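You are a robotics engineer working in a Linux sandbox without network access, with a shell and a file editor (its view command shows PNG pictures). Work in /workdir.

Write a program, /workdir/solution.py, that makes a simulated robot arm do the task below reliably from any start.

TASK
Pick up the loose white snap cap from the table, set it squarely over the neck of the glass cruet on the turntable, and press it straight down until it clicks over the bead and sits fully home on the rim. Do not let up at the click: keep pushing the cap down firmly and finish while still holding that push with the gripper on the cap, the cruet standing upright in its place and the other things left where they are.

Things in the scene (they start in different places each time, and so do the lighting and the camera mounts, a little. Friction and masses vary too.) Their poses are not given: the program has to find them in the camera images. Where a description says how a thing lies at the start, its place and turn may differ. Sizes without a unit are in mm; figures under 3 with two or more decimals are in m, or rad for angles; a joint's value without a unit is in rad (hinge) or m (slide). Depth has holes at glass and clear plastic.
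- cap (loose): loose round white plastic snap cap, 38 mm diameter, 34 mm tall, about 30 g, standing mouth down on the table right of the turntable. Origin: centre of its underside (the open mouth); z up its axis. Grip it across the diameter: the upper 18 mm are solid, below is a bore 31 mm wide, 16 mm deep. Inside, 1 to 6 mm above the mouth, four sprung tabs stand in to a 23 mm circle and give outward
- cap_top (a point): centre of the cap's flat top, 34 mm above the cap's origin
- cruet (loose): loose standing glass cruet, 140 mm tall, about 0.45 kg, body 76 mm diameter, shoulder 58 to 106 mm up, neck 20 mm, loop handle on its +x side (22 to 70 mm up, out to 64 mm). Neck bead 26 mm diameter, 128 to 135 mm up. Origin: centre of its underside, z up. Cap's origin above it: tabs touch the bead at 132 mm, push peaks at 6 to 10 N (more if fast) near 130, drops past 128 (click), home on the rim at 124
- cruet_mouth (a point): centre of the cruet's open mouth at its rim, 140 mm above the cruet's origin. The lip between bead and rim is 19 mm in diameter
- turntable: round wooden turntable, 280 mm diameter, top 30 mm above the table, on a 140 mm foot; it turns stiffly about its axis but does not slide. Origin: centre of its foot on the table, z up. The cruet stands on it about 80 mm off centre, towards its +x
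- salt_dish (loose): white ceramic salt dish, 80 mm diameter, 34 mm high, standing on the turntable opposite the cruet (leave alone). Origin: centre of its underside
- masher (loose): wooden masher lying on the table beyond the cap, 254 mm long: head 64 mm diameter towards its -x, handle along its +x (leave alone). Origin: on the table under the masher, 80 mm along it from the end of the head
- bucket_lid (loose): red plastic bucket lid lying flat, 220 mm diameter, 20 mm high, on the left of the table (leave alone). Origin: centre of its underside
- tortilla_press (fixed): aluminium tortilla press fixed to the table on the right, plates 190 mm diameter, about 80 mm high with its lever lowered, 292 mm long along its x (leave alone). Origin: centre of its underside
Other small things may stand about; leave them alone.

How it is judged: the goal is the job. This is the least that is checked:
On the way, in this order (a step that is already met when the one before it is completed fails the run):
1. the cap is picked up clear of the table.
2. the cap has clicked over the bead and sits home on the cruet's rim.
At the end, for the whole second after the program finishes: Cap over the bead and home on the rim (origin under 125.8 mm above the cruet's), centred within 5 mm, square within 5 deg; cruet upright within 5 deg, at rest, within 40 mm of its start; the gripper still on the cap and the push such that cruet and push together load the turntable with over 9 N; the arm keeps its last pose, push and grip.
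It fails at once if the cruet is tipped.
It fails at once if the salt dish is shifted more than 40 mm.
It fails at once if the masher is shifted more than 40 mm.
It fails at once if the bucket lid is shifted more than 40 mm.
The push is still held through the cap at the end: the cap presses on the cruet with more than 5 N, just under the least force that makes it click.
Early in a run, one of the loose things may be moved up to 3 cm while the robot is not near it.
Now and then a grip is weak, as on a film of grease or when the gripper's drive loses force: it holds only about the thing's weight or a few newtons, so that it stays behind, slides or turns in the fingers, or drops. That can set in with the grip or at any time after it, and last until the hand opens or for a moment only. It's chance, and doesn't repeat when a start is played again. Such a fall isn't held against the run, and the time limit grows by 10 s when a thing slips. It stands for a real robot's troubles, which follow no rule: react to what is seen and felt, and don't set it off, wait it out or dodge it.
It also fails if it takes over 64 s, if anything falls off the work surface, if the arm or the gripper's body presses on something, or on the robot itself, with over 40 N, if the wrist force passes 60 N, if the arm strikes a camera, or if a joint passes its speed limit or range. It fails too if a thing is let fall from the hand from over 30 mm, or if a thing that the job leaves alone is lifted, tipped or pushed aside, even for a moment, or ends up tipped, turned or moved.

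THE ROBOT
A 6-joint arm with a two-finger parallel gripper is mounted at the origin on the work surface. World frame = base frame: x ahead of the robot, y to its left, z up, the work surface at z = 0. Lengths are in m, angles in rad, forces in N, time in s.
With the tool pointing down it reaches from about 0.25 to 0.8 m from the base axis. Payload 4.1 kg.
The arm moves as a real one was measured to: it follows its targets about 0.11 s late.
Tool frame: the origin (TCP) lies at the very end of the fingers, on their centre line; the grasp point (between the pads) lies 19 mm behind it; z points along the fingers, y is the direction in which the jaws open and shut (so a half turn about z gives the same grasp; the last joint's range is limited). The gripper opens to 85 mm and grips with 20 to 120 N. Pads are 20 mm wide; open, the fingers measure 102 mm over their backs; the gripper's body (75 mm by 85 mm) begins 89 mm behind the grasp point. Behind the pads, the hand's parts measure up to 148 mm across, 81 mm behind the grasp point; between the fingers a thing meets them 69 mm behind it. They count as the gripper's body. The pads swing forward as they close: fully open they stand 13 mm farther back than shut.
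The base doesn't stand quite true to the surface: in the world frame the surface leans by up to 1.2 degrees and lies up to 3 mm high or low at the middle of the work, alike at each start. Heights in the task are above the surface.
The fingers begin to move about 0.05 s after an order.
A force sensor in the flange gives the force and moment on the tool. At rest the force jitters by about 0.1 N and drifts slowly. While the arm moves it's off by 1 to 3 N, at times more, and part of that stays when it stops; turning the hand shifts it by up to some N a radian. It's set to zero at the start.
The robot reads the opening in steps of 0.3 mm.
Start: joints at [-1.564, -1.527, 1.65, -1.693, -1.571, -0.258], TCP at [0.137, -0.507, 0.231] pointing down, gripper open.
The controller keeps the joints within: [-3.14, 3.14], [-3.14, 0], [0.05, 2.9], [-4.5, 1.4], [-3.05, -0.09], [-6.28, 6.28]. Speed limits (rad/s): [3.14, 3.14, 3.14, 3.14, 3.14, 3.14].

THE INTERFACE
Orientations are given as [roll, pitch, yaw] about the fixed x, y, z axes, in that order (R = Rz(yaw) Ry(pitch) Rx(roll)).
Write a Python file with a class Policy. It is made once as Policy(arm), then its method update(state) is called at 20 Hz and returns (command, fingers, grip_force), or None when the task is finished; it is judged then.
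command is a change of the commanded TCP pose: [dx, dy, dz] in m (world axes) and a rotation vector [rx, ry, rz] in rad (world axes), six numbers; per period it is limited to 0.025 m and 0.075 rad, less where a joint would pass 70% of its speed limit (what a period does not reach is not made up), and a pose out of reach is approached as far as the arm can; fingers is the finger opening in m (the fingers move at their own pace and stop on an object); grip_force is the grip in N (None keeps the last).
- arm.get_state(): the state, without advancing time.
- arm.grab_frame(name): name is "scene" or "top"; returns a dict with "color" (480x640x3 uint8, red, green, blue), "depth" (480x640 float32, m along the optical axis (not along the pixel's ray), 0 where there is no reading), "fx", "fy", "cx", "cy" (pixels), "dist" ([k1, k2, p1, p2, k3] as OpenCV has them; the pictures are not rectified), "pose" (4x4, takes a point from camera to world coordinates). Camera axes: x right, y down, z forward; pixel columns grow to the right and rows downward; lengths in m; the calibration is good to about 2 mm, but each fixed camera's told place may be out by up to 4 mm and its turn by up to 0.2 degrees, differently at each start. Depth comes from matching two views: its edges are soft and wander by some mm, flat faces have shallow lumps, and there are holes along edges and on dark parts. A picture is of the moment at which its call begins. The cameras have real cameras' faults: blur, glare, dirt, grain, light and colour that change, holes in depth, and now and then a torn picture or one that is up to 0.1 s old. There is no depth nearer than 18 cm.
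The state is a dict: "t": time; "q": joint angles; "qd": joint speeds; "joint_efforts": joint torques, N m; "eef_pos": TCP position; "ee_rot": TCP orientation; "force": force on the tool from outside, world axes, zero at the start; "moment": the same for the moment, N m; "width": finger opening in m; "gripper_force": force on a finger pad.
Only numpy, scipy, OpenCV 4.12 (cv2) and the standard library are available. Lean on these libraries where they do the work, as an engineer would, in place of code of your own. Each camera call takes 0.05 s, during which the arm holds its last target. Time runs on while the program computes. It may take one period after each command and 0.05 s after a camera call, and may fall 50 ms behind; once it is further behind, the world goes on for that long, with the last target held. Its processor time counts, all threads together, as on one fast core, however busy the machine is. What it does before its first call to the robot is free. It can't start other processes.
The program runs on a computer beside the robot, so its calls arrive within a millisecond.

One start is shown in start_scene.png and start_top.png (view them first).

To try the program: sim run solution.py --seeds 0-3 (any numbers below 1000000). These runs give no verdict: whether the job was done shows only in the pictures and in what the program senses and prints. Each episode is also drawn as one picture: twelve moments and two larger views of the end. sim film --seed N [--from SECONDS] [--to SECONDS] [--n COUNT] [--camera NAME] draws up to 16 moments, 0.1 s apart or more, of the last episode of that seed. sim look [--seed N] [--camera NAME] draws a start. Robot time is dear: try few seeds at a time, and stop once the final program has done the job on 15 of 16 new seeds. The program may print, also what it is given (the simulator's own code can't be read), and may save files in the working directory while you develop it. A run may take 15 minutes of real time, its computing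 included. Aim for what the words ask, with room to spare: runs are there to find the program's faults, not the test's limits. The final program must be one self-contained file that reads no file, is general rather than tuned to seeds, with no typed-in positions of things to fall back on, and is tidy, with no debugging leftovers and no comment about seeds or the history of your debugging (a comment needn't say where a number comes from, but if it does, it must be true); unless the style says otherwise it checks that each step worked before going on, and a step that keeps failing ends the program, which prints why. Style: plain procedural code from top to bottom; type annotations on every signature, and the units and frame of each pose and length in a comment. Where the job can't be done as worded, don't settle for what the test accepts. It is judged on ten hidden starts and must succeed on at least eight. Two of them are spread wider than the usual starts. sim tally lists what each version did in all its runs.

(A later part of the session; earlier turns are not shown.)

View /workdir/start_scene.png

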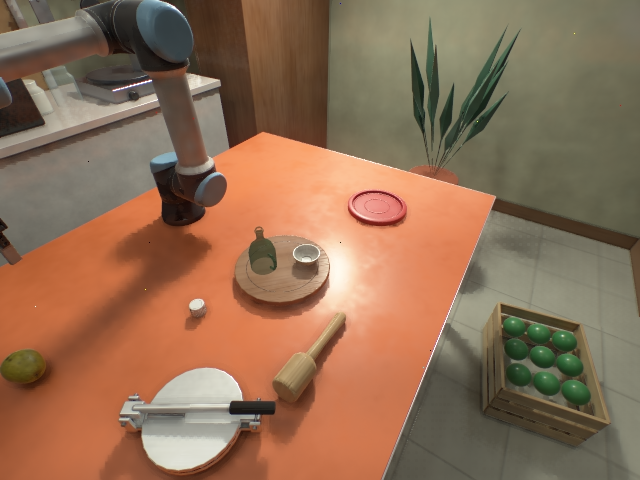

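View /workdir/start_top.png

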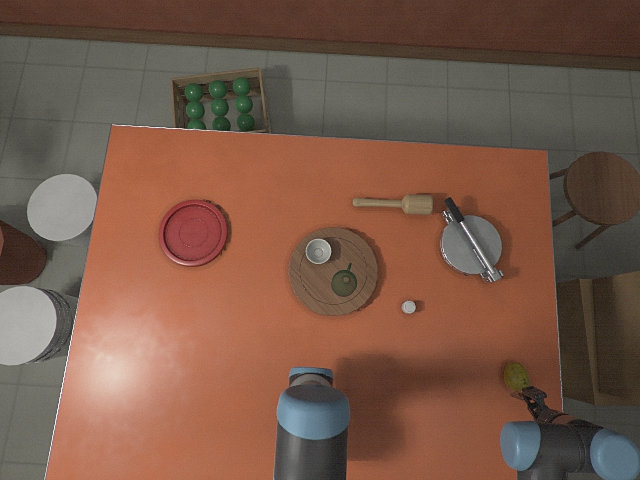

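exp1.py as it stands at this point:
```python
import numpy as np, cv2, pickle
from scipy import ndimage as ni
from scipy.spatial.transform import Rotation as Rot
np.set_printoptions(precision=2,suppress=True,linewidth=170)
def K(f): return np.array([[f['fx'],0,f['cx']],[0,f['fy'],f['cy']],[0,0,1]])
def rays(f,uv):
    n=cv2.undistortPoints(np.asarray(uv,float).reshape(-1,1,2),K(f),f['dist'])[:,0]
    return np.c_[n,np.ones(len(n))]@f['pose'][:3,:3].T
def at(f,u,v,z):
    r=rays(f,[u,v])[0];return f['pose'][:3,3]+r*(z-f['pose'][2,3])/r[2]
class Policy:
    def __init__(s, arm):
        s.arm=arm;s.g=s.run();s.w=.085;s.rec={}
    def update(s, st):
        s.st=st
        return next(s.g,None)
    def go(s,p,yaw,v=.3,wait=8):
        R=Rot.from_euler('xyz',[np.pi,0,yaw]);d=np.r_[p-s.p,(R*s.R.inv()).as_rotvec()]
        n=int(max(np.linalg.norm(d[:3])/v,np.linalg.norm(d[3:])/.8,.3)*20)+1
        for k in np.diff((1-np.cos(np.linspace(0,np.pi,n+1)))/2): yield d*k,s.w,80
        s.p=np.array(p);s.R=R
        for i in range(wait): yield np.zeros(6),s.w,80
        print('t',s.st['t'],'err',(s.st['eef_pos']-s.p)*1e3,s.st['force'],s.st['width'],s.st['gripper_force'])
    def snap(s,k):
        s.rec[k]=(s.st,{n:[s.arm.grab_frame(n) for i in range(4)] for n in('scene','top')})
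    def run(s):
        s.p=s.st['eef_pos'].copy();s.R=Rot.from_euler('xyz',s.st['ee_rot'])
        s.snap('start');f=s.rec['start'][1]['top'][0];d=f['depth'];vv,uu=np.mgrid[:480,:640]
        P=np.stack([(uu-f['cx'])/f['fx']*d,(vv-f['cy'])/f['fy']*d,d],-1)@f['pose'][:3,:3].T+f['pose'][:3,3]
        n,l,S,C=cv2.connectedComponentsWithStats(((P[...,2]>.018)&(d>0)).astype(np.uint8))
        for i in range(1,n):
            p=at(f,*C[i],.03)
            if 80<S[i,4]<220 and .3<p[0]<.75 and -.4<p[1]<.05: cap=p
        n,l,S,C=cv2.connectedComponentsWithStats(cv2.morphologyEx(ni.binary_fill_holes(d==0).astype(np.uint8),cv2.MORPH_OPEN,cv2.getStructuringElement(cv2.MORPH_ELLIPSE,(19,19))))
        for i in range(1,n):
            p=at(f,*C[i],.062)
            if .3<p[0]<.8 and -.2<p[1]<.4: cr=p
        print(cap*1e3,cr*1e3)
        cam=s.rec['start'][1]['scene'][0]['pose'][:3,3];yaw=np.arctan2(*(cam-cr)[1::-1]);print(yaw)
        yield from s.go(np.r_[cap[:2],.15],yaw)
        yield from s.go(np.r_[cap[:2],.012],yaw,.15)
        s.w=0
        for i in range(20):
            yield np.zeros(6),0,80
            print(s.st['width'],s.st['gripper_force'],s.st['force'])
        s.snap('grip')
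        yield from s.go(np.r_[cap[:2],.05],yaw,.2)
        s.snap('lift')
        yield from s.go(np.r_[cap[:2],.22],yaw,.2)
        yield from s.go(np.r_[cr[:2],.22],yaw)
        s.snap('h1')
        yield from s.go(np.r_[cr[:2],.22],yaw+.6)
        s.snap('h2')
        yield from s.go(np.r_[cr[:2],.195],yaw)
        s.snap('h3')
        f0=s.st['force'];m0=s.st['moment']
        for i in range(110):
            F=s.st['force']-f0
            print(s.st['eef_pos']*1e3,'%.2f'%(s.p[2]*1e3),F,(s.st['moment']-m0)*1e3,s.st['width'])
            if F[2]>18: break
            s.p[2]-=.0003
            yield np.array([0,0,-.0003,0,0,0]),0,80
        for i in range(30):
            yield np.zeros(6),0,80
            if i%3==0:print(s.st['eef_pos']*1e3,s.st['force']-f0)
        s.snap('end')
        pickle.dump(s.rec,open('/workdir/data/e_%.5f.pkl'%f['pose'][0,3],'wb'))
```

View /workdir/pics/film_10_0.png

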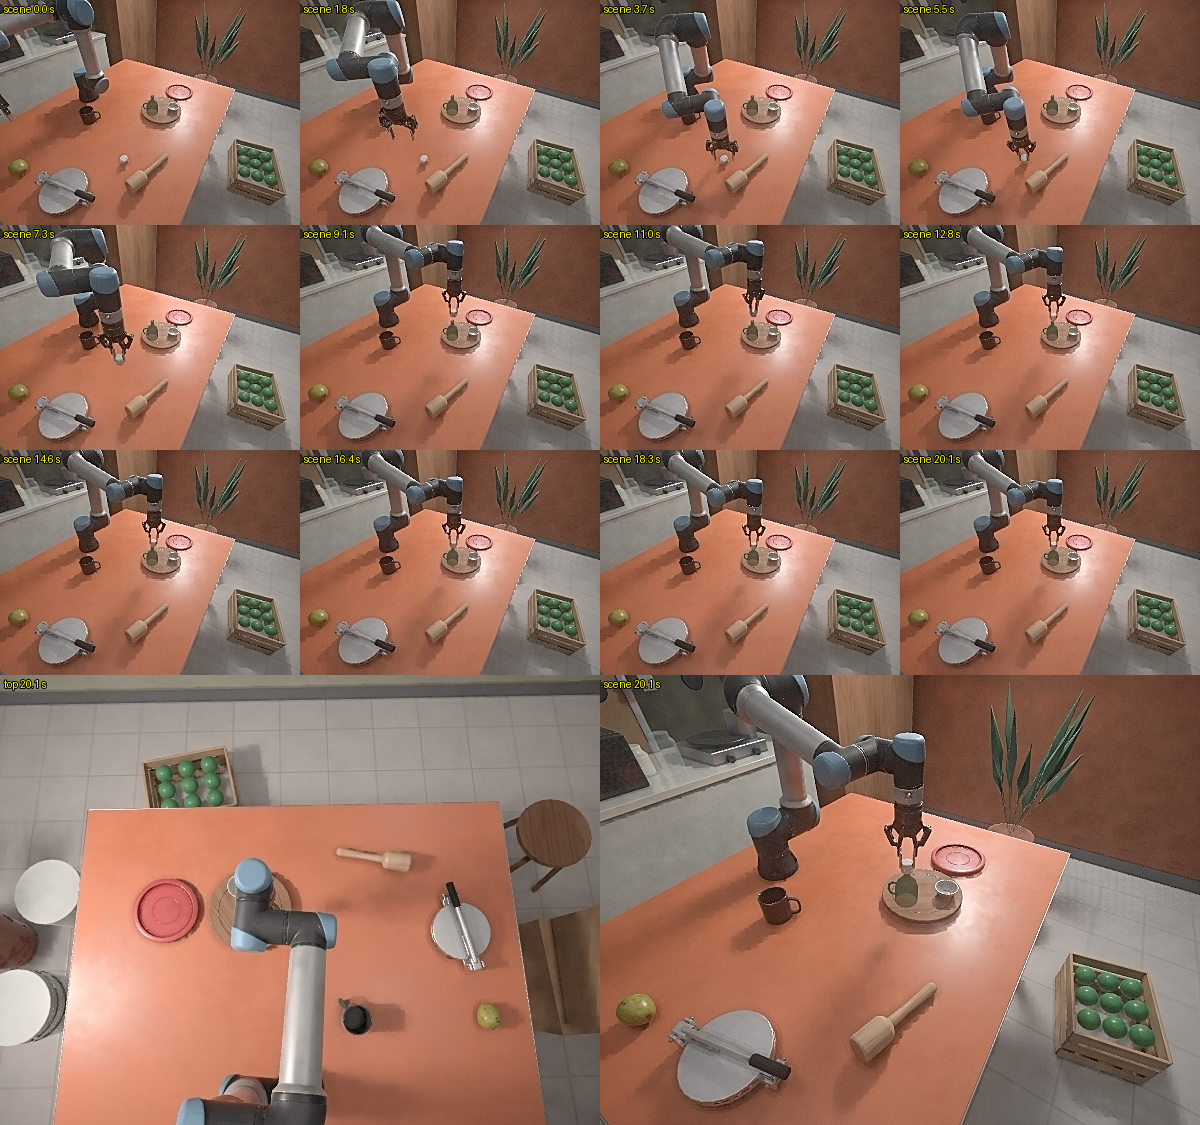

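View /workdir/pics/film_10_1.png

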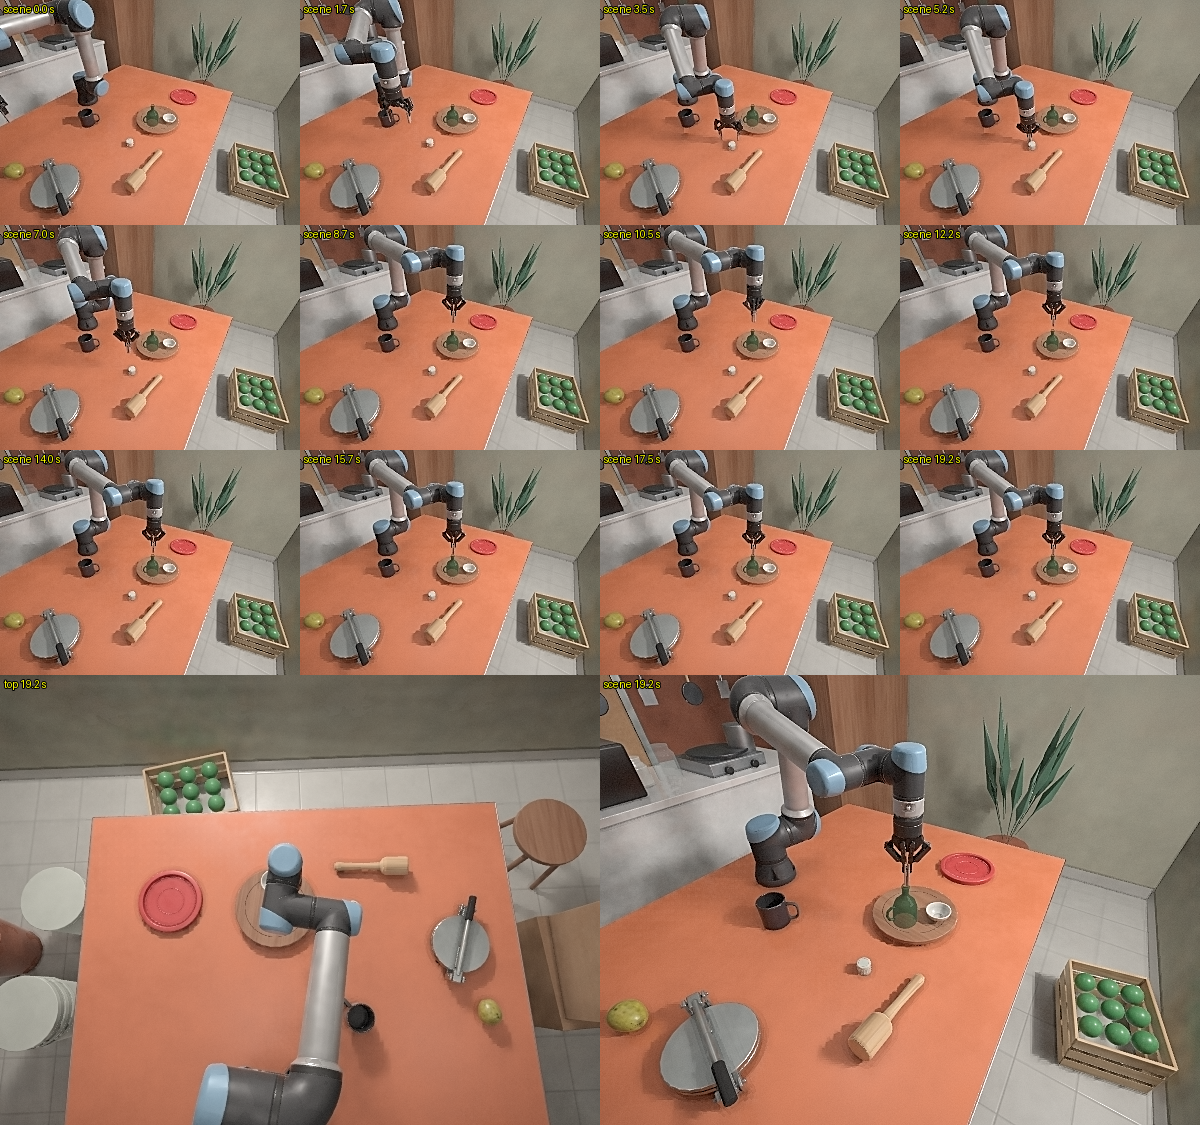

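```bash
cd /workdir; rm -f data/e_*; python3 - <<'E'
s=open('exp1.py').read()
s=s[:s.index("        f0=s.st['force']")]+"""        for k in s.rec: pickle.dump(s.rec[k],open('/workdir/data/e_%.5f_%s.pkl'%(f['pose'][0,3],k),'wb'))
"""
s=s.replace("            print(s.st['width'],s.st['gripper_force'],s.st['force'])\n","").replace("        s.w=0\n","        s.snap('open');s.w=0\n").replace("cap[:2],.012]","cap[:2],.016]").replace(".195]",".205]")
open('exp2.py','w').write(s)
E
sim run exp2.py --seeds 5-7 | grep -v '^    t'
cat > v2.py <<'E'
import pickle,numpy as np,cv2,glob
def proj(f,P):
    T=np.linalg.inv(f['pose']);K=np.array([[f['fx'],0,f['cx']],[0,f['fy'],f['cy']],[0,0,1]])
    return cv2.projectPoints(np.array(P,float).reshape(-1,3),cv2.Rodrigues(T[:3,:3])[0],T[:3,3],K,f['dist'])[0][:,0]
rows=[]
for t in ('0.29495','0.32299','0.28339'):
    r=[];p0=pickle.load(open(f'data/e_{t}_open.pkl','rb'))[0]['eef_pos']
    for k,n in(('start','top'),('start','scene'),('open','scene'),('lift','scene'),('h1','scene'),('h2','scene'),('h3','scene')):
        st,fr=pickle.load(open(f'data/e_{t}_{k}.pkl','rb'));f=fr[n][0]
        u,v=proj(f,p0 if k=='start' else st['eef_pos'])[0].astype(int)
        c=np.median([x['color'] for x in fr[n]],0).astype(np.uint8)
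        r.append(cv2.resize(c[v-22:v+22,u-19:u+19,::-1],None,fx=7,fy=7,interpolation=cv2.INTER_NEAREST))
    rows.append(np.hstack(r))
cv2.imwrite('c.png',np.vstack(rows))
E
python3 v2.py
```

View /workdir/c.png

```text
seed 5: ran (14.25 s)
  peaks (forces smoothed over 0.04 s; joint_speed as a share of its limit): {'wrist_N': 14.03, 'joint_speed': 0.38}
  printed:
    [ 489.23 -196.64   30.  ] [439.86 139.21  62.  ]
    -0.9793898293545411
seed 6: ran (14.16 s, 0.16 s of it while the program computed)
  peaks (forces smoothed over 0.04 s; joint_speed as a share of its limit): {'wrist_N': 17.77, 'joint_speed': 0.38}
  printed:
    [ 428.83 -175.79   30.  ] [567.46  87.8   62.  ]
    -1.0808617706652863
seed 7: ran (14.6 s)
  peaks (forces smoothed over 0.04 s; joint_speed as a share of its limit): {'wrist_N': 12.12, 'joint_speed': 0.38}
  printed:
    [ 508.86 -316.28   30.  ] [703.99 134.99  62.  ]
    -1.2829415016503243
seed 5 drawn, picture: /workdir/pics/film_13_5.png
seed 6 drawn, picture: /workdir/pics/film_13_6.png
seed 7 drawn, picture: /workdir/pics/film_13_7.png
3 run
```

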